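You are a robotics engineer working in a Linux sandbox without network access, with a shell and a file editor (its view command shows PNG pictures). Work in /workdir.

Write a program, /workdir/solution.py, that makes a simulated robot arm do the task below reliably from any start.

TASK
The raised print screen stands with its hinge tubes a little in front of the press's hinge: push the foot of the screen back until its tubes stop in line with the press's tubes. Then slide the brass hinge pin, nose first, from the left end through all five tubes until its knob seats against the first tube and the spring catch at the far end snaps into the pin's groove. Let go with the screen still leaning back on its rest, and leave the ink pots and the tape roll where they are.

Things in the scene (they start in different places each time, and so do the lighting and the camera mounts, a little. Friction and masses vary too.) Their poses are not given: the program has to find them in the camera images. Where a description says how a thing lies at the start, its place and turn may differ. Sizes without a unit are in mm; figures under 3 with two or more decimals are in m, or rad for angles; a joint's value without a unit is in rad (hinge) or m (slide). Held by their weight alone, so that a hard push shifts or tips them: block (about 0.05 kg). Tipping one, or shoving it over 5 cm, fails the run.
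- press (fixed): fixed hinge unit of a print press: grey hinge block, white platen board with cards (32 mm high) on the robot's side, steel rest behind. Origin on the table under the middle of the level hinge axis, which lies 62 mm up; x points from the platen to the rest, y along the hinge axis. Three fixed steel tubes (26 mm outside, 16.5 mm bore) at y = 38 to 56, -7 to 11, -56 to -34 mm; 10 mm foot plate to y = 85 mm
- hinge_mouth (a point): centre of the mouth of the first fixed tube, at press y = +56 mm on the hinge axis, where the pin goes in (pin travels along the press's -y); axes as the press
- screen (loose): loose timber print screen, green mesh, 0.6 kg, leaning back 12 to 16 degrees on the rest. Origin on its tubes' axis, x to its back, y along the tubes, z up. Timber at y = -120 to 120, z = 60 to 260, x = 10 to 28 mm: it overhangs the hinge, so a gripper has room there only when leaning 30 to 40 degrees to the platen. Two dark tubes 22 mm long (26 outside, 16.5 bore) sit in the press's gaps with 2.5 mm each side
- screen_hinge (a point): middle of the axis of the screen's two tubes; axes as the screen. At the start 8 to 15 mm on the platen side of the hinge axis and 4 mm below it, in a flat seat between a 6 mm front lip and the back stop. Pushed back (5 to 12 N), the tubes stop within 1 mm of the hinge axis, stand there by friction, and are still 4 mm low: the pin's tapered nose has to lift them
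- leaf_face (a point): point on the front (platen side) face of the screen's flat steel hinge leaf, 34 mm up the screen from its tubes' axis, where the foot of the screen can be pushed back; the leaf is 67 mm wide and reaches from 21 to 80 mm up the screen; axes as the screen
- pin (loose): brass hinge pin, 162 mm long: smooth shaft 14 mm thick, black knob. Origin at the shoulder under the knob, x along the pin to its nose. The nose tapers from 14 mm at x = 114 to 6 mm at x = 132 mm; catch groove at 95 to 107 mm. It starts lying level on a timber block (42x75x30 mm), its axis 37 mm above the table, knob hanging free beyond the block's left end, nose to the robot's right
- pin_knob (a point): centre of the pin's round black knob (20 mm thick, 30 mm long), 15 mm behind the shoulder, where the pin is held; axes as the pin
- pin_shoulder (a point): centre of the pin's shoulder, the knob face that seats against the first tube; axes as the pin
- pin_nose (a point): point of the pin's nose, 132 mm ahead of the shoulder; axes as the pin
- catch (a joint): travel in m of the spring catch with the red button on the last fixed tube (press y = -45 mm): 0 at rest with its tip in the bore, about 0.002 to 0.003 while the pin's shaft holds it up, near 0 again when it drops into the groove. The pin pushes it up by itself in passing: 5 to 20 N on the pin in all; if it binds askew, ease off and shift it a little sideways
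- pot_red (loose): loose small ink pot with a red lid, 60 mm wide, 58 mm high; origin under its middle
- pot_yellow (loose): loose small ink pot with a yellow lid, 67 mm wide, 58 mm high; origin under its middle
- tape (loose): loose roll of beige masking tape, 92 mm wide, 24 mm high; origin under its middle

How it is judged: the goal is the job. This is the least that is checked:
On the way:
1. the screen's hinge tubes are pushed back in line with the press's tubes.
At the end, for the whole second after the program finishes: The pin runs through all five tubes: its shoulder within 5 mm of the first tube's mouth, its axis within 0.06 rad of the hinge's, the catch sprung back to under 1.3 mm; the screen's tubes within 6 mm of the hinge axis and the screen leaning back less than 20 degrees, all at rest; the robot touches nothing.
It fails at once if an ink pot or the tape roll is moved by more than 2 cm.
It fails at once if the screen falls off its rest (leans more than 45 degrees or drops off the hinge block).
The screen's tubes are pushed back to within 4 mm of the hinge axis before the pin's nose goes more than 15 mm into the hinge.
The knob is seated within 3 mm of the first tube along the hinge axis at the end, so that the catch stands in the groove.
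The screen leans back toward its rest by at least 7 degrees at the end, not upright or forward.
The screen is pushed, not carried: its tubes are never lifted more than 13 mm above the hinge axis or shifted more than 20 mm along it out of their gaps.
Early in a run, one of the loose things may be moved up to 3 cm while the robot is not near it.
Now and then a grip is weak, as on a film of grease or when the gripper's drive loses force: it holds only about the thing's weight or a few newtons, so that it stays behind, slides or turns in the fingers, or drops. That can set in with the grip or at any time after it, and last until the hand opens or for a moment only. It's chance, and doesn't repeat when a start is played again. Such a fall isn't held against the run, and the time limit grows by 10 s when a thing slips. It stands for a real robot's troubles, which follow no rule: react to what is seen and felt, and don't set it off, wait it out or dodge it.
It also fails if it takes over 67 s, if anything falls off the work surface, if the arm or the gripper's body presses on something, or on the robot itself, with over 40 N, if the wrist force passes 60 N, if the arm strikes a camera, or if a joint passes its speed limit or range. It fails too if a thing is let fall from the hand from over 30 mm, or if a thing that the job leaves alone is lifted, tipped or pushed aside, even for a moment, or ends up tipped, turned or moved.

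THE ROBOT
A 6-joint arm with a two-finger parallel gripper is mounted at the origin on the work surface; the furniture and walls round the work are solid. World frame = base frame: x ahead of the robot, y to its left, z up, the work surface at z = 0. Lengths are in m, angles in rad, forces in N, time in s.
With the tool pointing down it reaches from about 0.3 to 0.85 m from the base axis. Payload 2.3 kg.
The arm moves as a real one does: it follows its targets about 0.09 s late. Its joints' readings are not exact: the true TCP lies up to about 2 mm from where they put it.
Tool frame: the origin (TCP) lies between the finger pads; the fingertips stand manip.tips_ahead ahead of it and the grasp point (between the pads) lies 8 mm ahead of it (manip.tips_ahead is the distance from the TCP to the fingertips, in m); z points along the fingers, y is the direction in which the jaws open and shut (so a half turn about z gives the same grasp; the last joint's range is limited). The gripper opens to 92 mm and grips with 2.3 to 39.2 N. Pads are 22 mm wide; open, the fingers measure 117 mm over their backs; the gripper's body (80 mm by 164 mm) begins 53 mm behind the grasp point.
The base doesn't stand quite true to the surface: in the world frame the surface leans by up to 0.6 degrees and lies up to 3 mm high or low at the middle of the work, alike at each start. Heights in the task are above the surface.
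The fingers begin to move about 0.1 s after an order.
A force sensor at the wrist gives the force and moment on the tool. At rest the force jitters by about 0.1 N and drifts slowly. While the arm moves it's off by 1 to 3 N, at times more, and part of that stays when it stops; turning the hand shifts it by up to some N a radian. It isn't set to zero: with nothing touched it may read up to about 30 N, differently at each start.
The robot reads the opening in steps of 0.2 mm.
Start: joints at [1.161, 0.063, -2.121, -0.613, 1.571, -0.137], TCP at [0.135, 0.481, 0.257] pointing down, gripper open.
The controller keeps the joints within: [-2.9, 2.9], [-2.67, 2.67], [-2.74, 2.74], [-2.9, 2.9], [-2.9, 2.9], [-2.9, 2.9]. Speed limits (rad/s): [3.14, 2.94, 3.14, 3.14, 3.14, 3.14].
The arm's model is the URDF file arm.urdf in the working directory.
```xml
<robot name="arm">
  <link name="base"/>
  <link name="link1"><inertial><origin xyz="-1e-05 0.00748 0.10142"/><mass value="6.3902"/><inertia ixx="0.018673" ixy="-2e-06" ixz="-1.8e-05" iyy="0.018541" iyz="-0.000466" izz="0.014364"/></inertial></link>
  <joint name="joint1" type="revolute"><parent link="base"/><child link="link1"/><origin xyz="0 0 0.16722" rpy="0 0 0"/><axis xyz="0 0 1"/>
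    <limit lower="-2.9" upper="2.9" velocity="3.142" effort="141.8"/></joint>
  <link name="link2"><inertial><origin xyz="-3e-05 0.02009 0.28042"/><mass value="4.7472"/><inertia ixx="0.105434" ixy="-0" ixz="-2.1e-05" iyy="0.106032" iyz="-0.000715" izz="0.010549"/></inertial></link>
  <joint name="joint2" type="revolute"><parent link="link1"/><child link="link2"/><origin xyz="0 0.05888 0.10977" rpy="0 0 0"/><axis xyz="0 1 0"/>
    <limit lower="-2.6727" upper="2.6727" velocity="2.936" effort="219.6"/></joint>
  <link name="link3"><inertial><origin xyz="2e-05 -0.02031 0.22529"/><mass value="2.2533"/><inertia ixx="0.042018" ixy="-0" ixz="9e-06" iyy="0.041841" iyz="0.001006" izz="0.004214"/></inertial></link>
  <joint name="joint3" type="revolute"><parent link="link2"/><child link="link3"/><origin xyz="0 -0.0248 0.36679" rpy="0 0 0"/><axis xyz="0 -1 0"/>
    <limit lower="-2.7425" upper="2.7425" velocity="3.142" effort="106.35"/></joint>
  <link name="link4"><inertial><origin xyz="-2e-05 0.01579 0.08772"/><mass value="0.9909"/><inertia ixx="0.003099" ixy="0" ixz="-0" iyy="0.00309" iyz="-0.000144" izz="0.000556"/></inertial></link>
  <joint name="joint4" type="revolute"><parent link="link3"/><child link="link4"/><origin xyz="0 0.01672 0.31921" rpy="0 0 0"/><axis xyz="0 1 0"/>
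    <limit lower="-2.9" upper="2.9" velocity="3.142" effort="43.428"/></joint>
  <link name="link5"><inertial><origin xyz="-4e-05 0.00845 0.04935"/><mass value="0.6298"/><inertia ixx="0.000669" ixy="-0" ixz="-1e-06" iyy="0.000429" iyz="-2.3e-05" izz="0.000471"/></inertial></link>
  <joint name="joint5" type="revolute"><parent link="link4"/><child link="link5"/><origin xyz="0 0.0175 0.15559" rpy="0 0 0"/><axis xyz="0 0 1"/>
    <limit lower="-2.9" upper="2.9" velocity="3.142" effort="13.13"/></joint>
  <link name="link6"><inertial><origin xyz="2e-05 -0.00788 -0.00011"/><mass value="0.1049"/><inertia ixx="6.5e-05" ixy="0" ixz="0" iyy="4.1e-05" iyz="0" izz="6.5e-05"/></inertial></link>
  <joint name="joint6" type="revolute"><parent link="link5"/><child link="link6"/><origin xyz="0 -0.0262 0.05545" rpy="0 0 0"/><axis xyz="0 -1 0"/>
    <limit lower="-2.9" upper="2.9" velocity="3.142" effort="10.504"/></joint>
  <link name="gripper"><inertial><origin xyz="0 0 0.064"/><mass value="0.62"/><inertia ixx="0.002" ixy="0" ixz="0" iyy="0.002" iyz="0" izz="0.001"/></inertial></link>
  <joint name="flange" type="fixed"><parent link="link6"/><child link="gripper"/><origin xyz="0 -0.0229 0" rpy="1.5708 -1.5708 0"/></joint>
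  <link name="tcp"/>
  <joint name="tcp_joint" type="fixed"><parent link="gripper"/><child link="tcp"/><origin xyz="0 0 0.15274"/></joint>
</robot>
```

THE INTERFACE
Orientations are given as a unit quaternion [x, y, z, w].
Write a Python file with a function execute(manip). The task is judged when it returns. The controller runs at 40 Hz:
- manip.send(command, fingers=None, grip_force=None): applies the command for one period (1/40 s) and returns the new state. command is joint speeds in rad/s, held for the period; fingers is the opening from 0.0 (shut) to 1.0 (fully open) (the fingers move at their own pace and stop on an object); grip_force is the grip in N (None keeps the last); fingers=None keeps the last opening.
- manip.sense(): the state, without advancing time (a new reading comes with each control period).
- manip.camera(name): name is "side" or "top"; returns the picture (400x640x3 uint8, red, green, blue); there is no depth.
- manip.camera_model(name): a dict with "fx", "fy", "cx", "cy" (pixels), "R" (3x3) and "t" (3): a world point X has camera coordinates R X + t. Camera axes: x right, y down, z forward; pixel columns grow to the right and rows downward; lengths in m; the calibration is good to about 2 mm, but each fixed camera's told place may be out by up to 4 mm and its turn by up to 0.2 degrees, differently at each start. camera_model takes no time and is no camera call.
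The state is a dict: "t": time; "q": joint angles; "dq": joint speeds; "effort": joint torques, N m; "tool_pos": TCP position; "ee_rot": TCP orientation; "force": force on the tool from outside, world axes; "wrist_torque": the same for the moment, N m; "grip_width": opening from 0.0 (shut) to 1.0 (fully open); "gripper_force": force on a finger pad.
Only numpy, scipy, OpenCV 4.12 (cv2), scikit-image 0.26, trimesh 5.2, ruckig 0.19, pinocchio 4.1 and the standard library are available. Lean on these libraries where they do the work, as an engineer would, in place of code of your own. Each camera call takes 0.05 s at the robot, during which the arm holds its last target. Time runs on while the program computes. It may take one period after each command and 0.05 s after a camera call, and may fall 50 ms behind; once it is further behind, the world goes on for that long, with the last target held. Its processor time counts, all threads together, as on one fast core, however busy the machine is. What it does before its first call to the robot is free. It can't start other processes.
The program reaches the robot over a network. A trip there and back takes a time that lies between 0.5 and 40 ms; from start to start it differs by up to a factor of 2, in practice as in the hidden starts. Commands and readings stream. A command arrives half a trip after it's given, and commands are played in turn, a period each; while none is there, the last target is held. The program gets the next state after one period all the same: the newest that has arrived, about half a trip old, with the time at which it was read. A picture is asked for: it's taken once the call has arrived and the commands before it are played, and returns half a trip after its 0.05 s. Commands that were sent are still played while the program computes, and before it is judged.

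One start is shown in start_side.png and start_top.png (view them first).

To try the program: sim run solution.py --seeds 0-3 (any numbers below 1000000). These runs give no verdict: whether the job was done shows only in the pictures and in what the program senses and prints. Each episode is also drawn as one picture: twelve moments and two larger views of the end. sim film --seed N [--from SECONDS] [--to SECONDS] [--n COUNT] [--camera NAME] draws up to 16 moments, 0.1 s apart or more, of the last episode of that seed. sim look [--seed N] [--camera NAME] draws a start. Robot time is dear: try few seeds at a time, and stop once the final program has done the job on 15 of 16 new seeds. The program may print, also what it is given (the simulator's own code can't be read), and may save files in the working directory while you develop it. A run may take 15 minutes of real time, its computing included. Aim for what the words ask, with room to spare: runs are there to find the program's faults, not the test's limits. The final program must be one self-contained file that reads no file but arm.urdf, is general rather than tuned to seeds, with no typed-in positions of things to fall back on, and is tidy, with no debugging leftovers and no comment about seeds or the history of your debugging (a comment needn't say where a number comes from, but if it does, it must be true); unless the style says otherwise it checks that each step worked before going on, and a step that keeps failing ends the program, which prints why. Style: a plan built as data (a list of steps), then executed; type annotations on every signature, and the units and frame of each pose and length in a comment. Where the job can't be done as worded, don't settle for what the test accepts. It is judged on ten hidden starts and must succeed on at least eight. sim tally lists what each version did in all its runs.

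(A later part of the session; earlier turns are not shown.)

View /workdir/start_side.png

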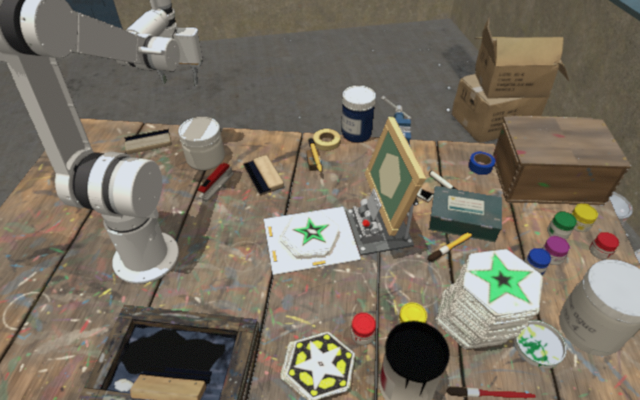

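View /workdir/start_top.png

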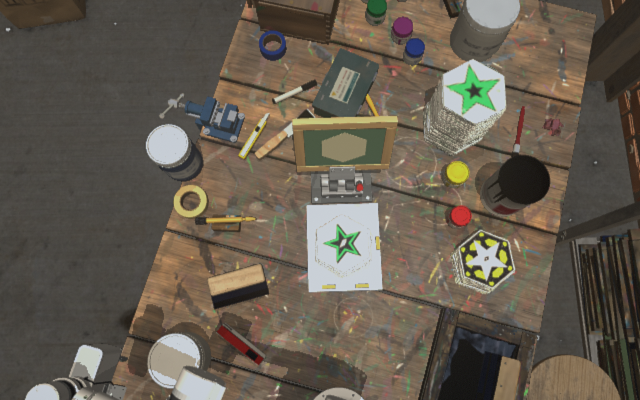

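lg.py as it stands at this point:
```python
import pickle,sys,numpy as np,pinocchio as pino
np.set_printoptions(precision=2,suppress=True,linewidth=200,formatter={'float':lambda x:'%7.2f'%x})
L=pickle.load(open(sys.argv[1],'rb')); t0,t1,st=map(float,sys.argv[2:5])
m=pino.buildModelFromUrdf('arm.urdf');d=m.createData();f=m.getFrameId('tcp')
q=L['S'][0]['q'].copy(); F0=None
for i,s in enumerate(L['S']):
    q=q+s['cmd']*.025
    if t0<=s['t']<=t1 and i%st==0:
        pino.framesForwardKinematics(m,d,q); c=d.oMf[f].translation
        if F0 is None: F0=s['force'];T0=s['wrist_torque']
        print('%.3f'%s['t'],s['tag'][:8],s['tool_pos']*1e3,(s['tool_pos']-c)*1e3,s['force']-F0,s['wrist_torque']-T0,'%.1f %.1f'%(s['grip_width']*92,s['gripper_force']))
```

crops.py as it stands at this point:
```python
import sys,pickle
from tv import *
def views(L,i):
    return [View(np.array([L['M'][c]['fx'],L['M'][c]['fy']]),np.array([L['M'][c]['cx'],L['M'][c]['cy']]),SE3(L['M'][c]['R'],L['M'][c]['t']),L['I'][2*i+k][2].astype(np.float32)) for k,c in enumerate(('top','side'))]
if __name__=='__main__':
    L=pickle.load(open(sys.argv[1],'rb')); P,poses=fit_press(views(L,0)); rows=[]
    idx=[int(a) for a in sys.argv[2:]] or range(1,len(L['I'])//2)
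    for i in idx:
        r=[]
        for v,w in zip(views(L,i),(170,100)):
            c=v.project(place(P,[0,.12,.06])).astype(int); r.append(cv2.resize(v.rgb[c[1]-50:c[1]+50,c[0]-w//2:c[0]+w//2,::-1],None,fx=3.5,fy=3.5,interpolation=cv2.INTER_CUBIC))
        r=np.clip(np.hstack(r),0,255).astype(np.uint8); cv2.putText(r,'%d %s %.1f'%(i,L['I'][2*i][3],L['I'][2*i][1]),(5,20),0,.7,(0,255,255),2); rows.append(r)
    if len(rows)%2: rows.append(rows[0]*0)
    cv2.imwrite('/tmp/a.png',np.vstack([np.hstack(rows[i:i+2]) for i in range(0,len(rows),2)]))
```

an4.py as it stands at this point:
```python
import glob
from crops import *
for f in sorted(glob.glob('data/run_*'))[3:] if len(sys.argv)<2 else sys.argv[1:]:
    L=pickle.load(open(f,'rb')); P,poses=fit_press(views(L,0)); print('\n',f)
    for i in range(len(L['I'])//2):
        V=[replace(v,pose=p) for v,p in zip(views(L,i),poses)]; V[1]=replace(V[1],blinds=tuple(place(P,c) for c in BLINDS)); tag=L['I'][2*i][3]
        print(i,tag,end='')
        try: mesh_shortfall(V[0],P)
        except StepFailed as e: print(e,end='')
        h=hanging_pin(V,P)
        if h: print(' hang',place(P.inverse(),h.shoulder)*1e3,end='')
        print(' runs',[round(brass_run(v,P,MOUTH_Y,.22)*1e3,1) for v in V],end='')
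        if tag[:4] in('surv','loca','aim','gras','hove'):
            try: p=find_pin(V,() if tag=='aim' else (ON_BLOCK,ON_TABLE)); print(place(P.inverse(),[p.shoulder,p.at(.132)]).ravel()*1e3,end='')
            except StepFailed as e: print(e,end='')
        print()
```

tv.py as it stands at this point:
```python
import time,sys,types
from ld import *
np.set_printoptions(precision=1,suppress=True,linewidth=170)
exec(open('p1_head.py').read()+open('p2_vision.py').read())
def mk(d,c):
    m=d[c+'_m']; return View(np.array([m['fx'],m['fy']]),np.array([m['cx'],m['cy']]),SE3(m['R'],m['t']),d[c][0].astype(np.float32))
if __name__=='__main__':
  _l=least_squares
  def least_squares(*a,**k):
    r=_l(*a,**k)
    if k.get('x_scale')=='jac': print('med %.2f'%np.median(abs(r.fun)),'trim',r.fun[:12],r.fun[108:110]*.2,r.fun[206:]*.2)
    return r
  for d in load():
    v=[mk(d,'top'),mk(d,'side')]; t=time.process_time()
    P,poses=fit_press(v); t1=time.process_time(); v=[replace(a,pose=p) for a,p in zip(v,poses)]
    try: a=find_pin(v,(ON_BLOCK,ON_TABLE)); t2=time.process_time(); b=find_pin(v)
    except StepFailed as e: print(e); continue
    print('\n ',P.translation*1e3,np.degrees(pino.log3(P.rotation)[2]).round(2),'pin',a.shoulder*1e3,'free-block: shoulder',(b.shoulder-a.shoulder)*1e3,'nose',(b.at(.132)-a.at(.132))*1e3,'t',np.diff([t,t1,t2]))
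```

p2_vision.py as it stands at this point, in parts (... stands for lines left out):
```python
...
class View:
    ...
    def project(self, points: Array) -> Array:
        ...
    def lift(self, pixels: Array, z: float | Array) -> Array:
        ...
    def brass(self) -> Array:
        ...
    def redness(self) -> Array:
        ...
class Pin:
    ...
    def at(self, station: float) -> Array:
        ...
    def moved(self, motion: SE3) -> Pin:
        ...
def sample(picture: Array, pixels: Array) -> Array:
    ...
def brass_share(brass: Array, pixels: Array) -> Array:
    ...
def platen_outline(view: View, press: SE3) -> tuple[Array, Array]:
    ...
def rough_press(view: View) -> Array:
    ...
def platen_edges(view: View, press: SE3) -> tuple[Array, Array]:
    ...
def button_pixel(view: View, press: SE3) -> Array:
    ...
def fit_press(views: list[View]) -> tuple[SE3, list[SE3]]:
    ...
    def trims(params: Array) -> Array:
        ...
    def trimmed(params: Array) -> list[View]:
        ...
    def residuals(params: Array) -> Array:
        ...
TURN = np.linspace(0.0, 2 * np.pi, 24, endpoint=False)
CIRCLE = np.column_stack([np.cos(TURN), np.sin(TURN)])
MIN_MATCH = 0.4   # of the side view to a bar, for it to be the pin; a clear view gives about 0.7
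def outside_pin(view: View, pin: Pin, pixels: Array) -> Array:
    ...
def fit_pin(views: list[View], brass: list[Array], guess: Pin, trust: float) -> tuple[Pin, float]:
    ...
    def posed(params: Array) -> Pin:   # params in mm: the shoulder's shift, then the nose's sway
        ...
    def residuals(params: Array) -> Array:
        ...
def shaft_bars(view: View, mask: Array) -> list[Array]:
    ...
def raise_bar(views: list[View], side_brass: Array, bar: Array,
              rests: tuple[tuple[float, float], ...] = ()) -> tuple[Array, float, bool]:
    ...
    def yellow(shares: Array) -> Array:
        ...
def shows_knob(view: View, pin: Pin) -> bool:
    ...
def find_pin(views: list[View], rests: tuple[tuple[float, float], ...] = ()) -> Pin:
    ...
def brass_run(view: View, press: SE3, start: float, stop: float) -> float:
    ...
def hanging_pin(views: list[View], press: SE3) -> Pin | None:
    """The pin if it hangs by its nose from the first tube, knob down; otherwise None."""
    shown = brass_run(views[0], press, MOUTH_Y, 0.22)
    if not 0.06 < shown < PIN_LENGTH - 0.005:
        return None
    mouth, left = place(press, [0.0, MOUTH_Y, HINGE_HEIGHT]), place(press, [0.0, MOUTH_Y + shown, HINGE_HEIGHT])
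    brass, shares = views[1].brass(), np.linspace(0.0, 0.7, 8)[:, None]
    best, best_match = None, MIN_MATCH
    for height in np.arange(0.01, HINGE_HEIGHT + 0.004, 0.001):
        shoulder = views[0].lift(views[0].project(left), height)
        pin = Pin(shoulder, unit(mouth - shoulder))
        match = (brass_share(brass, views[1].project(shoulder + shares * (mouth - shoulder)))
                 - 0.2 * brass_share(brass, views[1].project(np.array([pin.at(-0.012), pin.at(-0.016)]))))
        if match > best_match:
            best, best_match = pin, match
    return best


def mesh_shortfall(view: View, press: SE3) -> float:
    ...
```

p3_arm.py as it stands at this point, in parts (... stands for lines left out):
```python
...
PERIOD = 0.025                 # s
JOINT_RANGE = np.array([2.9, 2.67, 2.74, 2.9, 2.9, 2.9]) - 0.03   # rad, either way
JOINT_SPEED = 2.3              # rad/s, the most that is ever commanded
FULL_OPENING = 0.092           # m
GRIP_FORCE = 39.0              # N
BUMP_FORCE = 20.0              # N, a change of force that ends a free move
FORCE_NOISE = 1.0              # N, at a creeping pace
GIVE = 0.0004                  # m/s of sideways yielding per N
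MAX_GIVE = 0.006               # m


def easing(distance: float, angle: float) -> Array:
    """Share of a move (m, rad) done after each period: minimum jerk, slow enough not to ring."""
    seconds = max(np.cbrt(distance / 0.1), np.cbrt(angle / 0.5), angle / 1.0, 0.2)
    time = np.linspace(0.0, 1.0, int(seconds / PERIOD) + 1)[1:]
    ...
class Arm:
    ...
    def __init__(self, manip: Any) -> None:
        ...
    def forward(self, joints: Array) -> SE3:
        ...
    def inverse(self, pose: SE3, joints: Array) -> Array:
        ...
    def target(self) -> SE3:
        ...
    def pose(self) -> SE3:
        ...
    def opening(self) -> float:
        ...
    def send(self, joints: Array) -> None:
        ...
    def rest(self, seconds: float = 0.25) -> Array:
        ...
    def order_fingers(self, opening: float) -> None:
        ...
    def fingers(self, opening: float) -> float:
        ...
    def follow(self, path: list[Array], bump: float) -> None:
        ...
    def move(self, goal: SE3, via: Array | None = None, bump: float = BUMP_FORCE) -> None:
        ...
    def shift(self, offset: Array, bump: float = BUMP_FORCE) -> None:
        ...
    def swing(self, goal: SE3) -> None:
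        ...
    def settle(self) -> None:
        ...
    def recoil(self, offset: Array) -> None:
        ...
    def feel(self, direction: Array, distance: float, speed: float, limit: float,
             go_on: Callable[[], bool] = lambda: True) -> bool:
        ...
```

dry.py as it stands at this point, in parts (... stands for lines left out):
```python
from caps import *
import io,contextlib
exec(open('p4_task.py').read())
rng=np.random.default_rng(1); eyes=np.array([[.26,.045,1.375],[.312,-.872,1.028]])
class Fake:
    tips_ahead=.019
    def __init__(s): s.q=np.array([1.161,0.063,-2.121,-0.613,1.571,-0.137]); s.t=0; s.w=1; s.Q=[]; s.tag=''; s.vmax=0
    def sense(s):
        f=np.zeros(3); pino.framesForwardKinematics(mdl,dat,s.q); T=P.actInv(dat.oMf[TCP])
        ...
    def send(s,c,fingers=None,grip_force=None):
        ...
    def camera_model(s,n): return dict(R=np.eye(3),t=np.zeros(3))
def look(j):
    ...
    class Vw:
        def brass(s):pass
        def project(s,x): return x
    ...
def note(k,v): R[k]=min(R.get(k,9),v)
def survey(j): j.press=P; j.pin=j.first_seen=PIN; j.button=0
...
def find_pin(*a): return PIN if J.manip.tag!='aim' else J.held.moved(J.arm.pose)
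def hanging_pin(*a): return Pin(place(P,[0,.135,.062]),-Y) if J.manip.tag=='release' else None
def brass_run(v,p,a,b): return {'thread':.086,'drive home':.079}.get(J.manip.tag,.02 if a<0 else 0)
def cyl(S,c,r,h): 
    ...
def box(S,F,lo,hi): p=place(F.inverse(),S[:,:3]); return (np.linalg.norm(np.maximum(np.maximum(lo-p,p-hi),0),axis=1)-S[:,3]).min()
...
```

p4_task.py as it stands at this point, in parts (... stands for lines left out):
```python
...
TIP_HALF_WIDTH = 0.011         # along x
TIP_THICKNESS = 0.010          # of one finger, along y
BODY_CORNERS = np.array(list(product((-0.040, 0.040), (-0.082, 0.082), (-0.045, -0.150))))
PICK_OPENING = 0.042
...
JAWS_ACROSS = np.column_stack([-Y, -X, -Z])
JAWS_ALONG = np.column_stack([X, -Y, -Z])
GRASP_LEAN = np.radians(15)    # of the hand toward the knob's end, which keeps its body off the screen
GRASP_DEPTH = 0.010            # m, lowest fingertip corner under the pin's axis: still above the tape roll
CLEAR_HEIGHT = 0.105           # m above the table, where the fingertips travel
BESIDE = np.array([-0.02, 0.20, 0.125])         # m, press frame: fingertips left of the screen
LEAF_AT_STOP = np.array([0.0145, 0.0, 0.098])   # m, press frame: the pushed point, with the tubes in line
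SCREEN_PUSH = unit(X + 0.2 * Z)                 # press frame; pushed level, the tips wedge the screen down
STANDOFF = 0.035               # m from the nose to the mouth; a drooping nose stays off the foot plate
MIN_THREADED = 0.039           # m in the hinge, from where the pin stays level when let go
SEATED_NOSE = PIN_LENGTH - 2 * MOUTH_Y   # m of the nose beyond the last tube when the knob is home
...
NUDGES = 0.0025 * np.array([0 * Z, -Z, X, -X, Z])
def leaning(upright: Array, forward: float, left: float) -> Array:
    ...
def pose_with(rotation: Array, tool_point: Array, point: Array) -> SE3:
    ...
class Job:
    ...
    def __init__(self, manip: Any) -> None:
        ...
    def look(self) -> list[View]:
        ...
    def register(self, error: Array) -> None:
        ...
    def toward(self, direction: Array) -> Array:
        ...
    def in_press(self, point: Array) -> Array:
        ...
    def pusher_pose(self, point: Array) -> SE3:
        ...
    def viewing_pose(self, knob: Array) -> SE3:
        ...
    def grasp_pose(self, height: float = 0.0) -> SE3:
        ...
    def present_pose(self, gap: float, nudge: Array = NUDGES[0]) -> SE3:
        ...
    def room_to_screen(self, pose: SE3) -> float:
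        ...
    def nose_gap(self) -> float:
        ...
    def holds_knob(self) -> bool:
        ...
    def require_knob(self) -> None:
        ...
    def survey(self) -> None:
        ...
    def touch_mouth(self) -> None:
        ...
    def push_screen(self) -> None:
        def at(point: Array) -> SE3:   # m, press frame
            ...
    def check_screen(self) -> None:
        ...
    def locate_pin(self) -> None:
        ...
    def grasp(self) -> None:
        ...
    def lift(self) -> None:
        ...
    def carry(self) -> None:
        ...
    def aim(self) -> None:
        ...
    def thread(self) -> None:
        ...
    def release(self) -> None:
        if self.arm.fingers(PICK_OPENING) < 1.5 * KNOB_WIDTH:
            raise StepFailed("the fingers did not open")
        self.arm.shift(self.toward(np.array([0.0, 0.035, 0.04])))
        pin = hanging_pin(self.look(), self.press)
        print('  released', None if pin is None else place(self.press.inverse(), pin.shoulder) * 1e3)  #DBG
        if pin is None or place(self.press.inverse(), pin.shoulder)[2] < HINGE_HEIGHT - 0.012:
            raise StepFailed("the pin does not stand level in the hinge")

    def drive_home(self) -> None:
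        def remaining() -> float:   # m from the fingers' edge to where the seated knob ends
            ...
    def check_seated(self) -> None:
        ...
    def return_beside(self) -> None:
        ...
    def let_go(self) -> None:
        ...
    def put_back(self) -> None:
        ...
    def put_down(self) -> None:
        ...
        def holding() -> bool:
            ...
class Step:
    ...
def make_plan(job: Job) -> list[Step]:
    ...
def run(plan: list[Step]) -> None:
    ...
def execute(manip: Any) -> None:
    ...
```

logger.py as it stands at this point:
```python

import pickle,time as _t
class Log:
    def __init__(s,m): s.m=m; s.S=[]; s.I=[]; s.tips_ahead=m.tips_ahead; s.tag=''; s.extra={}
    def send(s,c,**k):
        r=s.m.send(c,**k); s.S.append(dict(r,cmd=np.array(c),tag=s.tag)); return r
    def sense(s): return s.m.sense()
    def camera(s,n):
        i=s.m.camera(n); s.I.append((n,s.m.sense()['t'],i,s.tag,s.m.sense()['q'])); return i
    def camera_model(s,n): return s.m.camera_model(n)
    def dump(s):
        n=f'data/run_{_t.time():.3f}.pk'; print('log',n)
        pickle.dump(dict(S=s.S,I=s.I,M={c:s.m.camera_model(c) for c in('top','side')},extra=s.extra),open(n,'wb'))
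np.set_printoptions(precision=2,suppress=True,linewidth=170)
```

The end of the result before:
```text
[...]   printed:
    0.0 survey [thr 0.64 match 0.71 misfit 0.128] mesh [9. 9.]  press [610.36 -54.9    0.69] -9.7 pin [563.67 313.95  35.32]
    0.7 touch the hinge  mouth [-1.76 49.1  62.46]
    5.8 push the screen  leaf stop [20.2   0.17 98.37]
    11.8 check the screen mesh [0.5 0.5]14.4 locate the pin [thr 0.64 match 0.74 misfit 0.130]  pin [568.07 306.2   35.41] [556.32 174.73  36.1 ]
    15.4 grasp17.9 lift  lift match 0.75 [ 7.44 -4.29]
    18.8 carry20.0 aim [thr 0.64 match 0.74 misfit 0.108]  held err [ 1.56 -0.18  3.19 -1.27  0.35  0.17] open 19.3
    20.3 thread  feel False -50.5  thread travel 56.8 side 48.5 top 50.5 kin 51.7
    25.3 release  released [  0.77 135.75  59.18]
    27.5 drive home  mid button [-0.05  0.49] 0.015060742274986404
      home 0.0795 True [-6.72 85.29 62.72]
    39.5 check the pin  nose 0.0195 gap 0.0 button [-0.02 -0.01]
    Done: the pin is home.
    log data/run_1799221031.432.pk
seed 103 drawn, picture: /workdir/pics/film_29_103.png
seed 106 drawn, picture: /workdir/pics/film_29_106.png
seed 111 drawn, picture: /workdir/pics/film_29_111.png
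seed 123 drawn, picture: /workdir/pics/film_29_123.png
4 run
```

```bash
cd /workdir; cat > pk.py <<'E'
import pickle,sys,numpy as np
for f in sys.argv[1:]:
    S=pickle.load(open(f,'rb'))['S']; out={}; F0=S[0]['force']
    for s in S: out[s['tag']]=max(out.get(s['tag'],0),round(float(np.linalg.norm(s['force']-F0))))
    print(f,out)
E
python3 pk.py data/run_17992210*; python3 lg.py data/run_1799221031.432.pk 7.2 9.6 3;  python3 lg.py data/run_1799221031.432.pk 21.5 25.2 8; python3 lg.py data/run_1799221031.432.pk 30.5 38.2 8; python3 crops.py data/run_1799221060.955.pk 5 6 7 8 9 10
```

View /tmp/a.png

```text
data/run_1799221022.803.pk {'survey': 1, 'touch the hinge': 8, 'push the screen': 28, 'check the screen': 4, 'locate the pin': 1, 'grasp': 3, 'lift': 3, 'carry': 4, 'aim': 2, 'thread': 9, 'release': 7, 'drive home': 41, 'check the pin': 1}
data/run_1799221031.186.pk {'survey': 1, 'touch the hinge': 6, 'push the screen': 27, 'check the screen': 4, 'locate the pin': 1, 'grasp': 3, 'lift': 3, 'carry': 4, 'aim': 2, 'thread': 10, 'release': 8, 'drive home': 43, 'check the pin': 1}
data/run_1799221031.432.pk {'survey': 1, 'touch the hinge': 6, 'push the screen': 29, 'check the screen': 5, 'locate the pin': 1, 'grasp': 3, 'lift': 2, 'carry': 5, 'aim': 2, 'thread': 8, 'release': 7, 'drive home': 44, 'check the pin': 1}
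data/run_1799221060.955.pk {'survey': 0, 'touch the hinge': 6, 'push the screen': 24, 'check the screen': 4, 'locate the pin': 3, 'grasp': 4, 'lift': 3, 'carry': 4, 'aim': 2, 'thread': 6, 'release': 4, 'drive home': 33, 'check the pin': 1}
7.242 push the [ 583.30  -56.85  109.34] [  -0.40   -0.24    0.32] [   0.00    0.00    0.00] [   0.00    0.00    0.00] 0.5 0.0
7.317 push the [ 583.27  -56.78  109.28] [  -0.42   -0.17    0.26] [   0.59   -0.18    0.10] [  -0.00    0.00    0.01] 0.5 0.0
7.392 push the [ 583.30  -56.64  109.24] [  -0.76    0.03    0.15] [   0.37    0.03   -0.35] [  -0.01    0.01    0.03] 0.5 0.0
7.467 push the [ 583.70  -56.62  109.34] [  -1.24    0.20    0.07] [   0.17    0.38   -0.39] [  -0.01    0.01    0.01] 0.5 0.0
7.542 push the [ 584.71  -56.76  109.70] [  -1.24    0.22    0.22] [  -0.13   -0.03    0.27] [  -0.02    0.02    0.02] 0.5 0.0
7.617 push the [ 586.05  -57.00  110.14] [  -0.92    0.16    0.45] [  -0.21   -0.53   -0.10] [  -0.02    0.01    0.01] 0.5 0.0
7.692 push the [ 587.25  -57.21  110.41] [  -0.74    0.12    0.51] [   0.17   -0.59   -0.27] [  -0.02   -0.00    0.01] 0.5 0.0
7.767 push the [ 588.23  -57.37  110.51] [  -0.77    0.13    0.41] [   0.54   -0.12   -0.07] [  -0.01    0.02    0.02] 0.5 0.0
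7.842 push the [ 589.17  -57.52  110.61] [  -0.84    0.15    0.30] [  -0.03    0.03    0.05] [  -0.01    0.01    0.00] 0.5 0.0
7.917 push the [ 590.15  -57.69  110.78] [  -0.88    0.16    0.26] [  -0.15    0.15    0.20] [  -0.01    0.01    0.00] 0.5 0.0
7.992 push the [ 591.19  -57.86  111.00] [  -0.86    0.16    0.27] [   0.43    0.01   -0.12] [  -0.00    0.02    0.02] 0.5 0.0
8.067 push the [ 592.22  -58.03  111.22] [  -0.84    0.16    0.29] [  -0.46   -0.28   -0.43] [  -0.01    0.00    0.01] 0.5 0.0
8.142 push the [ 593.24  -58.19  111.43] [  -0.84    0.16    0.29] [  -0.14    0.08   -0.22] [  -0.02    0.01    0.02] 0.5 0.0
8.217 push the [ 594.25  -58.36  111.63] [  -0.84    0.17    0.28] [   0.15   -0.30    0.00] [   0.01    0.01    0.01] 0.5 0.0
8.292 push the [ 595.26  -58.53  111.83] [  -0.84    0.17    0.28] [  -0.06   -0.42   -0.52] [  -0.00    0.01    0.00] 0.5 0.0
8.367 push the [ 596.27  -58.70  112.04] [  -0.84    0.18    0.27] [  -0.28   -0.65    0.21] [  -0.00    0.02    0.02] 0.5 0.0
8.442 push the [ 597.29  -58.86  112.25] [  -0.84    0.18    0.28] [   0.22   -0.36    0.01] [  -0.01    0.01    0.00] 0.5 0.0
8.517 push the [ 598.31  -59.03  112.46] [  -0.84    0.19    0.28] [  -0.00    0.22    0.14] [  -0.01    0.01    0.00] 0.5 0.0
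8.592 push the [ 599.32  -59.20  112.67] [  -0.84    0.19    0.28] [   0.06   -0.09    0.01] [  -0.01    0.02    0.01] 0.5 0.0
8.667 push the [ 600.34  -59.36  112.87] [  -0.84    0.20    0.28] [   0.19   -0.18   -0.84] [   0.00    0.02    0.01] 0.5 0.0
8.742 push the [ 601.35  -59.53  113.08] [  -0.84    0.20    0.28] [   0.06    0.05   -0.12] [   0.00    0.01    0.00] 0.5 0.0
8.817 push the [ 602.36  -59.73  113.29] [  -0.84    0.17    0.28] [  -0.06    0.54   -0.63] [  -0.00    0.01    0.00] 0.5 0.0
8.892 push the [ 603.14  -59.87  113.23] [  -1.08    0.20    0.01] [  -7.25    1.52    2.60] [   0.20    1.20    0.00] 0.5 4.0
8.967 push the [ 603.59  -59.92  113.11] [  -1.47    0.29   -0.45] [ -12.62    2.23    6.51] [   0.27    1.89   -0.02] 0.5 6.9
9.042 push the [ 604.19  -59.98  113.19] [  -1.62    0.35   -0.77] [ -11.48    1.76    6.09] [   0.26    1.86   -0.02] 0.5 6.8
9.117 push the [ 604.88  -60.08  113.30] [  -1.72    0.39   -1.05] [ -11.78    1.89    4.61] [   0.27    1.81   -0.01] 0.5 6.4
9.192 push the [ 605.59  -60.19  113.43] [  -1.79    0.41   -1.26] [ -10.78    1.97    3.79] [   0.25    1.72    0.01] 0.5 5.9
9.267 push the [ 606.29  -60.29  113.56] [  -1.91    0.44   -1.44] [  -9.79    1.75    3.00] [   0.25    1.63   -0.00] 0.5 5.3
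9.342 push the [ 607.03  -60.41  113.70] [  -2.04    0.46   -1.59] [  -9.12    1.71    1.85] [   0.25    1.54   -0.02] 0.5 4.7
9.417 push the [ 607.82  -60.54  113.87] [  -2.15    0.48   -1.65] [  -7.91    1.29   -0.63] [   0.22    1.44    0.01] 0.5 3.9
9.492 push the [ 608.67  -60.69  114.09] [  -2.26    0.50   -1.63] [  -6.31    0.78   -2.09] [   0.20    1.28    0.01] 0.5 3.0
9.567 push the [ 609.58  -60.84  114.26] [  -2.35    0.51   -1.67] [  -6.43    0.79   -2.55] [   0.22    1.24   -0.01] 0.5 2.7
21.558 thread [ 648.30  143.06   71.80] [   0.79    2.30    0.34] [   0.00    0.00    0.00] [   0.00    0.00    0.00] 19.3 38.8
21.758 thread [ 647.26  138.81   71.63] [   0.36    1.59    0.14] [   0.57   -0.41   -0.46] [  -0.01    0.01    0.01] 19.3 38.8
21.958 thread [ 646.86  135.12   72.05] [   0.56    1.45    0.53] [  -0.38   -0.54   -0.24] [  -0.01    0.01   -0.01] 19.3 38.8
22.158 thread [ 646.17  131.53   71.98] [   0.48    1.41    0.44] [  -0.37   -0.66    0.22] [  -0.00    0.01   -0.01] 19.3 38.8
22.358 thread [ 645.59  127.98   72.04] [   0.50    1.41    0.48] [  -0.24   -0.16    0.13] [  -0.00    0.01   -0.01] 19.3 38.8
22.558 thread [ 644.97  124.43   72.06] [   0.49    1.41    0.47] [   0.21   -0.59   -0.08] [   0.01    0.02   -0.01] 19.3 38.8
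22.758 thread [ 644.37  120.89   72.09] [   0.49    1.42    0.48] [   0.04   -0.16   -0.17] [  -0.01    0.02   -0.02] 19.3 38.8
22.958 thread [ 643.76  117.33   72.11] [   0.49    1.41    0.48] [  -0.37   -1.03    0.65] [  -0.01    0.02   -0.02] 19.3 38.8
23.158 thread [ 643.16  113.77   72.13] [   0.49    1.40    0.47] [   0.03   -0.17   -0.06] [   0.01    0.01   -0.03] 19.3 38.8
23.358 thread [ 642.54  110.27   72.14] [   0.47    1.44    0.45] [  -0.09   -0.77   -0.03] [   0.06    0.04   -0.06] 19.3 38.8
23.558 thread [ 641.94  107.27   72.22] [   0.48    1.99    0.51] [  -0.06    2.76    0.22] [   0.65    0.04   -0.15] 19.3 38.8
23.758 thread [ 641.18  103.81   72.10] [   0.35    2.08    0.36] [  -0.39    5.18    0.17] [   0.91    0.09   -0.25] 19.3 38.9
23.958 thread [ 640.81  101.19   72.46] [   0.56    2.51    0.69] [  -0.89    4.21    0.42] [   0.88    0.12   -0.25] 19.3 38.9
24.158 thread [ 640.25   97.57   72.51] [   0.63    2.35    0.69] [  -0.20    4.75    1.39] [   0.98    0.07   -0.24] 19.3 38.9
24.358 thread [ 639.66   94.21   72.59] [   0.66    2.35    0.73] [  -0.66    4.75    0.93] [   1.02    0.07   -0.21] 19.3 38.9
24.558 thread [ 639.06   90.97   72.66] [   0.54    1.73    0.75] [  -0.24    5.14    0.87] [   1.08    0.03   -0.23] 19.3 38.9
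24.758 thread [ 638.87   90.22   72.68] [   0.35    0.98    0.77] [  -0.15    5.59    1.18] [   1.06    0.03   -0.22] 19.3 38.9
24.958 thread [ 638.87   90.23   72.67] [   0.35    0.99    0.77] [  -0.23    5.26    1.06] [   1.05    0.02   -0.21] 19.3 38.9
25.158 thread [ 638.87   90.23   72.68] [   0.35    0.99    0.77] [  -0.17    5.05    1.07] [   1.06    0.05   -0.20] 19.3 38.9
30.675 drive ho [ 639.65  118.00   74.52] [   0.70    2.03    0.93] [   0.00    0.00    0.00] [   0.00    0.00    0.00] 0.5 2.0
30.875 drive ho [ 638.94  114.85   74.61] [   0.66    2.82    0.99] [   0.92    2.28    0.62] [   0.38   -0.01    0.15] 0.5 3.2
31.075 drive ho [ 638.14  112.23   74.40] [   0.51    4.00    0.75] [  -0.04    7.21    0.79] [   1.12    0.02    0.43] 0.5 5.5
31.275 drive ho [ 637.60  110.69   74.51] [   0.54    5.52    0.82] [   1.09   14.05    0.30] [   2.15   -0.12    0.93] 0.5 8.8
31.475 drive ho [ 636.98  108.20   74.47] [   0.42    5.55    0.74] [  -0.90   12.33    1.00] [   1.86    0.17    0.66] 0.5 7.8
31.675 drive ho [ 636.27  106.66   74.33] [   0.33    6.44    0.53] [  -1.07   15.82    0.93] [   2.47    0.21    0.88] 0.5 9.6
31.875 drive ho [ 635.34  104.46   74.03] [   0.10    6.56    0.13] [  -3.26   15.85    0.98] [   2.49    0.45    0.76] 0.5 9.6
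32.075 drive ho [ 634.50  102.44   73.87] [   0.01    6.68   -0.14] [  -3.36   15.83    1.07] [   2.47    0.51    0.72] 0.5 9.6
32.275 drive ho [ 633.54   99.88   73.62] [  -0.13    6.38   -0.50] [  -4.32   14.76    0.81] [   2.27    0.62    0.60] 0.5 8.9
32.475 drive ho [ 632.65   97.56   73.48] [  -0.18    6.39   -0.72] [  -4.08   15.69    1.56] [   2.34    0.63    0.59] 0.5 9.1
32.675 drive ho [ 631.77   95.19   73.43] [  -0.19    6.32   -0.91] [  -4.63   14.87    1.84] [   2.24    0.62    0.57] 0.5 9.0
32.875 drive ho [ 630.92   92.67   73.64] [  -0.17    6.17   -0.86] [  -4.54   14.41    1.54] [   2.15    0.64    0.53] 0.5 8.7
33.075 drive ho [ 630.08   90.05   73.80] [  -0.14    6.00   -0.84] [  -4.38   13.91    2.73] [   2.05    0.62    0.49] 0.5 8.4
33.275 drive ho [ 629.34   87.34   74.20] [   0.03    5.85   -0.64] [  -4.00   13.77    2.55] [   1.99    0.52    0.53] 0.5 8.4
33.475 drive ho [ 628.62   84.96   74.64] [   0.16    5.92   -0.41] [  -4.76   12.15    2.80] [   1.61    0.49    0.39] 0.5 7.4
33.675 drive ho [ 627.90   81.32   75.09] [   0.32    5.18   -0.21] [  -2.95   11.37    3.02] [   1.57    0.36    0.44] 0.5 7.4
33.875 drive ho [ 627.08   78.77   75.26] [   0.31    5.43   -0.26] [  -2.74   12.15    3.15] [   1.75    0.30    0.56] 0.5 7.9
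34.075 drive ho [ 626.27   75.93   75.39] [   0.26    5.35   -0.33] [  -2.16   11.67    2.59] [   1.66    0.30    0.52] 0.5 7.5
34.275 drive ho [ 625.46   72.93   75.46] [   0.22    5.15   -0.44] [  -2.78   11.27    1.90] [   1.56    0.34    0.45] 0.5 7.1
34.475 drive ho [ 624.63   69.50   75.54] [   0.16    4.72   -0.50] [  -2.02    9.37    1.64] [   1.32    0.31    0.35] 0.5 6.3
34.675 drive ho [ 623.85   66.46   75.61] [   0.15    4.81   -0.55] [  -2.23   10.06    1.53] [   1.55    0.35    0.44] 0.5 6.9
34.875 drive ho [ 623.12   64.44   75.67] [   0.08    5.57   -0.59] [  -2.54   13.54    1.27] [   2.07    0.36    0.64] 0.5 8.3
35.075 drive ho [ 622.34   61.48   75.56] [  -0.23    5.34   -0.75] [  -3.93   11.29   -0.84] [   1.84    0.67    0.38] 0.5 7.3
35.275 drive ho [ 621.82   58.73   75.68] [  -0.25    5.41   -0.60] [  -3.49   11.99   -1.31] [   2.01    0.70    0.45] 0.5 7.5
35.475 drive ho [ 621.34   56.18   75.56] [  -0.30    5.32   -0.68] [  -3.26   12.90   -1.00] [   2.14    0.73    0.50] 0.5 8.0
35.675 drive ho [ 621.17   55.28   75.53] [  -0.48    4.42   -0.71] [  -4.01   12.25   -0.66] [   2.01    0.75    0.43] 0.5 7.7
35.875 drive ho [ 621.16   55.27   75.52] [  -0.48    4.42   -0.72] [  -4.20   12.29   -0.47] [   2.00    0.76    0.42] 0.5 7.7
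36.075 drive ho [ 621.16   55.28   75.52] [  -0.48    4.42   -0.72] [  -4.21   12.38   -0.61] [   2.01    0.76    0.41] 0.5 7.7
36.375 drive ho [ 621.16   55.28   75.53] [  -0.48    4.42   -0.71] [  -4.12   12.20   -0.77] [   2.02    0.76    0.42] 0.5 7.7
36.575 drive ho [ 621.17   55.28   75.53] [  -0.45    4.61   -0.71] [  -4.11   12.24   -0.44] [   1.98    0.75    0.43] 0.5 7.7
36.775 drive ho [ 620.96   54.01   75.63] [  -0.14    6.36   -0.64] [  -5.15   12.83   -0.94] [   2.12    0.82    0.45] 0.5 7.8
36.975 drive ho [ 620.20   49.71   75.58] [  -0.22    5.99   -0.71] [  -4.18   12.14   -0.75] [   1.97    0.82    0.37] 0.5 7.5
37.175 drive ho [ 619.56   44.95   75.72] [  -0.19    5.18   -0.60] [  -3.53    6.79    0.09] [   1.22    0.68    0.14] 0.5 5.2
37.375 drive ho [ 619.22   40.36   75.94] [   0.04    4.55   -0.41] [  -3.69   11.62    0.10] [   1.75    0.62    0.39] 0.5 7.1
37.575 drive ho [ 619.02   39.98   76.05] [   0.49    8.12   -0.33] [  -0.72   21.81    0.08] [   3.57    0.20    1.35] 0.5 12.7
37.775 drive ho [ 618.88   39.67   76.13] [   0.79   10.84   -0.29] [   1.19   31.59   -0.04] [   5.10   -0.06    2.16] 0.5 17.6
37.975 drive ho [ 618.79   39.48   76.18] [   0.96   12.58   -0.28] [   1.56   37.17   -0.23] [   6.05   -0.22    2.62] 0.5 20.5
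38.175 drive ho [ 618.67   39.92   76.26] [  -0.10    0.41    0.06] [   3.34   10.30   -3.06] [   1.92   -0.41    1.03] 0.5 7.5
```

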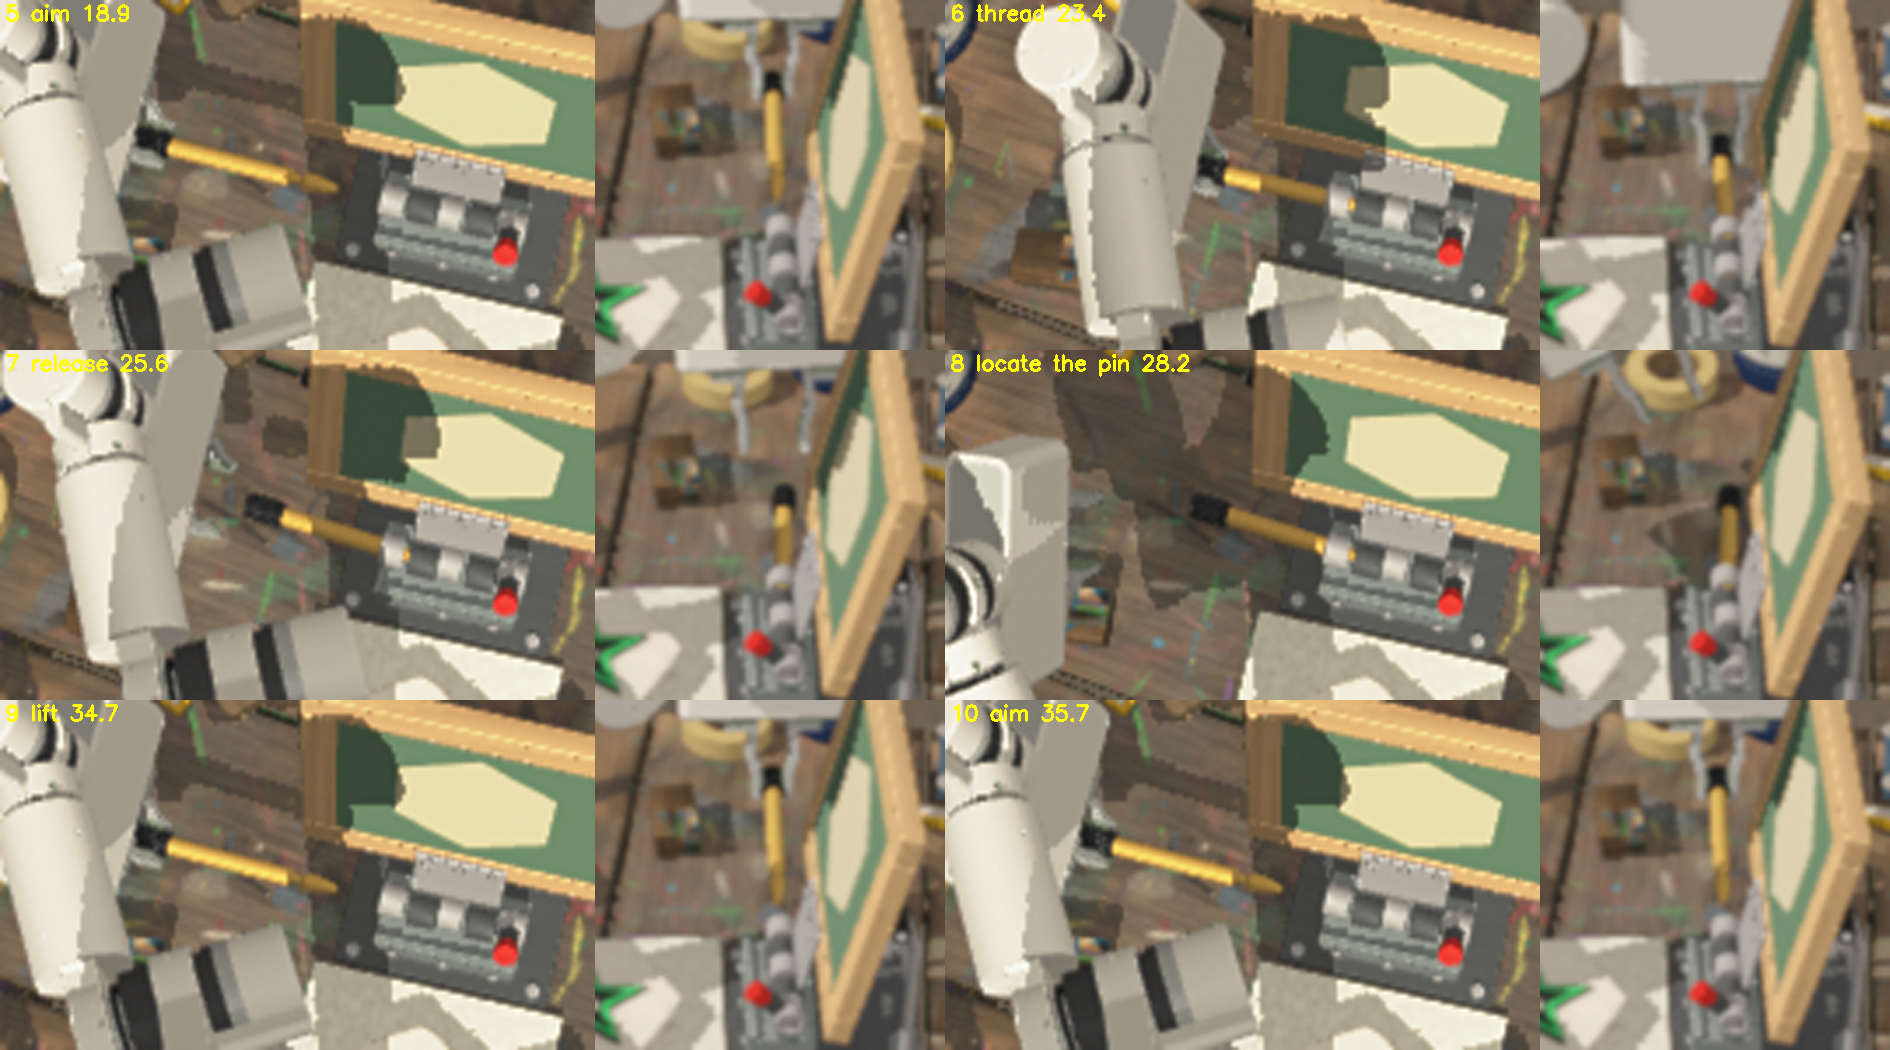

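```bash
cd /workdir; python3 - <<'E'
s=open('p2_vision.py').read()
s=s.replace("brass, shares = views[1].brass(), np.linspace(0.0, 0.7, 8)[:, None]","brass, shares = np.nan_to_num(views[1].brass()), np.linspace(0.0, 0.45, 8)[:, None]")
open('p2_vision.py','w').write(s)
s=open('p3_arm.py').read(); s=s.replace("MAX_GIVE = 0.006 ","MAX_GIVE = 0.005 "); open('p3_arm.py','w').write(s)
s=open('p4_task.py').read(); s=s.replace("HINGE_HEIGHT - 0.012:","HINGE_HEIGHT - 0.014:"); open('p4_task.py','w').write(s)
s=open('logger.py').read()
s=s.replace("""        r=s.m.send(c,**k);""","""        w=getattr(s,'weak',None)
        if w:
            t=s.m.sense()['t']
            if s.tag==w[0] and not hasattr(s,'t0'): s.t0=t
            if hasattr(s,'t0') and t-s.t0>=w[1]:
                if (k.get('fingers') or 0)>0: s.weak=None
                elif w[2]=='weak': k['grip_force']=2.3
                elif w[2]=='blink': k['grip_force']=2.3 if t-s.t0<w[1]+.3 else 39
                else: k['fingers']=.27 if t-s.t0<w[1]+.4 else 0.
        r=s.m.send(c,**k);""")
open('logger.py','w').write(s)
E
OMP_NUM_THREADS=1 python3 an4.py data/run_1799221060.955.pk data/run_1799218248.053.pk data/run_1799221031.186.pk data/run_1799221022.803.pk| grep hang
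cat > inj.sh <<'E'
# seed tag delay mode
echo "Log.weak=('$2',$3,'$4')" > x$1.py; cat p1_head.py p2_vision.py p3_arm.py p4_task.py logger.py wrap.py x$1.py > inj$1.py; sim run inj$1.py --seeds $1 > out$1.txt 2>&1
E
sh inj.sh 200 grasp 0 weak & sh inj.sh 201 carry 0.5 weak & sh inj.sh 202 thread 2.2 weak & sh inj.sh 203 carry 0.6 drop & wait; cat out20[0-3].txt
```

```text
6 thread mesh [0. 2.] hang [ -0.6 135.6  64.8] runs [80.0, 88.5]
7 release mesh [1. 3.] hang [  9.1 141.3  17.8] runs [79.5, 87.0]
8 locate the pin mesh [1.5 3. ] hang [  6.  138.3  32.8] runs [78.5, 83.5] [thr 0.54 match 0.45 misfit 0.351]the pin is not in sight
12 thread mesh [0.5 2. ] hang [ -0.2 132.4  62.7] runs [76.5, 85.5]
13 release mesh [1.  2.5] hang [  0.1 132.   61.7] runs [76.0, 84.0]
14 drive home mesh [1.  2.5] hang [  0.1 132.   61.7] runs [76.0, 84.5]
5 thread mesh [0. 0.] hang [ -0.6 165.9  65.2] runs [110.0, 118.5]
6 drive home mesh [0. 0.] hang [  7.4 168.2  25.2] runs [110.5, 81.0]
8 check the pin mesh [0.5 0.5] hang [  6.  152.   32.1] runs [95.0, 71.0]
9 drive home mesh [0.5 0.5] hang [  5.8 151.5  33.1] runs [94.5, 71.5]
11 check the pin mesh [0.5 0.5] hang [  6.2 153.1  31.1] runs [96.0, 70.5]
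12 drive home mesh [0.5 0.5] hang [  6.2 152.6  31.1] runs [95.5, 70.5]
14 check the pin mesh [0.5 1. ] hang [  6.2 153.1  31.1] runs [96.0, 70.5]
6 thread mesh [0.5 0.5] hang [  0.  136.   61.9] runs [80.0, 88.0]
7 release mesh [1. 1.] hang [  0.  135.5  61.8] runs [79.5, 88.5]
8 drive home mesh [1. 1.] hang [  0.  135.5  61.8] runs [79.5, 88.5]
6 thread mesh [0.5 1.5] hang [  0.5 135.4  59.8] runs [79.5, 85.0]
7 release mesh [0.5 1.5] hang [ -0.2 135.5  62.8] runs [79.5, 85.5]
8 drive home mesh [0.5 1.5] hang [ -0.4 135.6  63.8] runs [79.5, 85.5]
seed 200: ran (58.08 s, 0.16 s of it while the program computed)
  peaks (forces smoothed over 0.04 s; joint_speed as a share of its limit): {'wrist_N': 28.24, 'joint_speed': 0.69}
  printed:
    0.0 survey [thr 0.64 match 0.77 misfit 0.127] mesh [7.5 7. ]  press [ 597.17 -144.42    1.31] -7.4 pin [480.2  191.25  35.98]
    0.7 touch the hinge  mouth [-1.69 56.78 62.44]
    5.3 push the screen  leaf stop [18.06 -0.01 97.8 ]
    11.0 check the screen mesh [0.5 0.5]13.7 locate the pin [thr 0.64 match 0.78 misfit 0.129]  pin [483.82 191.59  35.99] [452.    63.48  36.69]
    14.5 grasp17.0 lift  lift match 0.77 [ -1.55 -31.3 ]
    lift: the pin has not come up level with the hand
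    21.0 locate the pin [thr 0.64 match 0.78 misfit 0.134]  pin [486.65 190.81  35.99] [453.87  62.94  36.7 ]
    22.3 grasp24.8 lift  lift match 0.76 [ 4.63 -4.14]
    25.8 carry27.0 aim [thr 0.64 match 0.80 misfit 0.103]  held err [  1.06  -2.34  -0.68   0.46   0.27 -27.16] open 19.3
    aim: the pin has slipped in the fingers
    32.5 locate the pin [thr 0.64 match 0.81 misfit 0.099]  pin [631.61  76.28  10.05] [614.37 -54.56   7.23]
    34.2 grasp38.9 lift  lift match 0.80 [4.36 2.13]
    40.0 carry40.4 aim [thr 0.64 match 0.79 misfit 0.104]  held err [ 1.33 -0.85  3.27 -0.15 -0.63  0.37] open 19.3
    40.9 thread  feel False -52.9  thread travel 58.4 side 54.0 top 53.0 kin 54.1
    46.0 release  released [ -0.7  134.98  64.62]
    47.7 drive home  home 0.079 True [-0.71 85.72 60.85]
    56.4 check the pin  nose 0.0195 gap 0.0 button [ 0.01 -0.01]
    Done: the pin is home.
    log data/run_1799221441.932.pk
seed 200 drawn, picture: /workdir/pics/film_30_200.png
1 run
seed 201: ran (50.03 s, 0.13 s of it while the program computed)
  peaks (forces smoothed over 0.04 s; joint_speed as a share of its limit): {'wrist_N': 31.54, 'joint_speed': 0.67}
  printed:
    0.0 survey [thr 0.64 match 0.67 misfit 0.137] mesh [8.5 8. ]  press [ 560.3  -146.14    1.3 ] -0.3 pin [482.36 238.48  35.75]
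    0.7 touch the hinge  mouth [-1.68 53.22 62.39]
    5.5 push the screen  leaf stop [14.33  0.03 97.95]
    11.0 check the screen mesh [1. 1.]13.6 locate the pin [thr 0.64 match 0.68 misfit 0.137]  pin [482.16 235.71  35.76] [460.69 105.47  36.45]
    14.1 grasp16.6 lift  lift match 0.67 [ 4.55 -1.19]
    17.6 carry18.8 aim [thr 0.64 match 0.66 misfit 0.093]  held err [  0.27  -5.01   0.12   1.99  10.11 -62.15] open 20.0
    aim: the pin has slipped in the fingers
    23.9 locate the pin [thr 0.64 match 0.70 misfit 0.112]  pin [564.04  74.84   9.97] [562.7  -57.12   7.16]
    25.1 grasp29.9 lift  lift match 0.67 [ 1.66 -0.6 ]
    30.9 carry31.3 aim [thr 0.64 match 0.66 misfit 0.103]  held err [ 1.89 -0.5   2.8   0.17 -0.48  0.48] open 19.3
    31.8 thread  feel False -52.3  thread travel 57.9 side 54.0 top 53.5 kin 53.5
    36.8 release  released [  1.06 134.8   57.62]
    38.4 drive home  home 0.079 True [-4.99 85.75 62.18]
    47.9 check the pin  nose 0.0205 gap 0.0 button [ 0.01 -0.02]
    Done: the pin is home.
    log data/run_1799221426.655.pk
seed 201 drawn, picture: /workdir/pics/film_32_201.png
1 run
seed 202: ran (69.85 s, 0.17 s of it while the program computed)
  peaks (forces smoothed over 0.04 s; joint_speed as a share of its limit): {'wrist_N': 28.09, 'joint_speed': 0.69}
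  printed:
    0.0 survey [thr 0.64 match 0.75 misfit 0.108] mesh [7.5 7.5]  press [589.32 -65.31   0.75] 4.3 pin [483.08 333.33  35.1 ]
    0.7 touch the hinge  mouth [-1.67 54.79 62.4 ]
    5.3 push the screen  leaf stop [14.79  0.01 97.75]
    10.9 check the screen mesh [0. 0.]13.6 locate the pin [thr 0.64 match 0.77 misfit 0.108]  pin [483.46 332.16  35.09] [508.77 202.61  35.92]
    14.1 grasp16.6 lift  lift match 0.77 [ -1.33 -16.2 ]
    17.6 carry18.8 aim [thr 0.64 match 0.80 misfit 0.111]  held err [  1.71  -1.93   2.     3.01   0.02 -20.89] open 19.3
    aim: the pin has slipped in the fingers
    23.9 locate the pin [thr 0.64 match 0.79 misfit 0.111]  pin [575.65 156.04   9.39] [585.33  24.42   6.58]
    25.1 grasp29.8 lift  lift match 0.79 [ 4.59 -0.68]
    30.9 carry31.3 aim [thr 0.64 match 0.77 misfit 0.107]  held err [ 2.07  0.16  2.66  1.16  0.1  -0.34] open 19.3
    31.8 thread  feel False -53.1  thread travel 58.0 side 36.5 top 42.5 kin 54.2
    thread: the pin did not go far enough in
    44.0 locate the pin [thr 0.64 match 0.79 misfit 0.107]  pin [572.48 174.76   9.26] [582.1   43.14   6.42]
    45.2 grasp49.9 lift  lift match 0.78 [4.52 2.29]
    51.0 carry51.5 aim [thr 0.64 match 0.77 misfit 0.108]  held err [ 2.24 -0.21  1.7   1.21 -0.28 -0.39] open 19.3
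    52.1 thread  feel False -51.8  thread travel 58.3 side 52.5 top 53.0 kin 53.1
    57.2 release  released [  0.19 135.    61.19]
    58.9 drive home  home 0.079 True [-2.06 85.77 61.48]
    67.8 check the pin  nose 0.0195 gap 0.0 button [ 0.08 -0.09]
    Done: the pin is home.
    log data/run_1799221467.619.pk
seed 202 drawn, picture: /workdir/pics/film_33_202.png
1 run
seed 203: ran (48.21 s, 0.16 s of it while the program computed)
  peaks (forces smoothed over 0.04 s; joint_speed as a share of its limit): {'wrist_N': 28.43, 'joint_speed': 0.67}
  printed:
    0.0 survey [thr 0.64 match 0.67 misfit 0.121] mesh [8.  7.5]  press [611.71 -57.02   0.7 ] -6.1 pin [546.5  349.36  34.94]
    0.7 touch the hinge  mouth [-1.74 52.94 62.45]
    5.5 push the screen  leaf stop [16.16  0.03 98.21]
    11.1 check the screen mesh [0.5 0. ]13.8 locate the pin [thr 0.64 match 0.69 misfit 0.123]  pin [547.48 346.15  34.98] [522.54 216.53  35.76]
    14.8 grasp17.3 lift  lift match 0.66 [ 4.75 -1.12]
    18.3 carrycarry: the fingers are 11 mm apart, not on the knob
    21.4 locate the pin [thr 0.64 match 0.69 misfit 0.111]  pin [646.06 212.37   8.81] [614.17  84.31   6.1 ]
    23.2 grasp27.8 lift  lift match 0.61 [  1.69 -12.76]
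    28.9 carry29.7 aim [thr 0.64 match 0.69 misfit 0.120]  held err [ 3.13 -0.63 -0.16  0.99 -0.38 -0.42] open 19.3
    30.0 thread  feel False -52.3  thread travel 57.5 side 52.5 top 54.5 kin 53.6
    35.0 release  released [  0.52 133.1   60.19]
    37.2 drive home  home 0.0775 True [-5.55 85.7  62.33]
    46.5 check the pin  nose 0.0185 gap 0.0 button [ 0.4  -0.35]
    Done: the pin is home.
    log data/run_1799221399.492.pk
seed 203 drawn, picture: /workdir/pics/film_31_203.png
1 run
```

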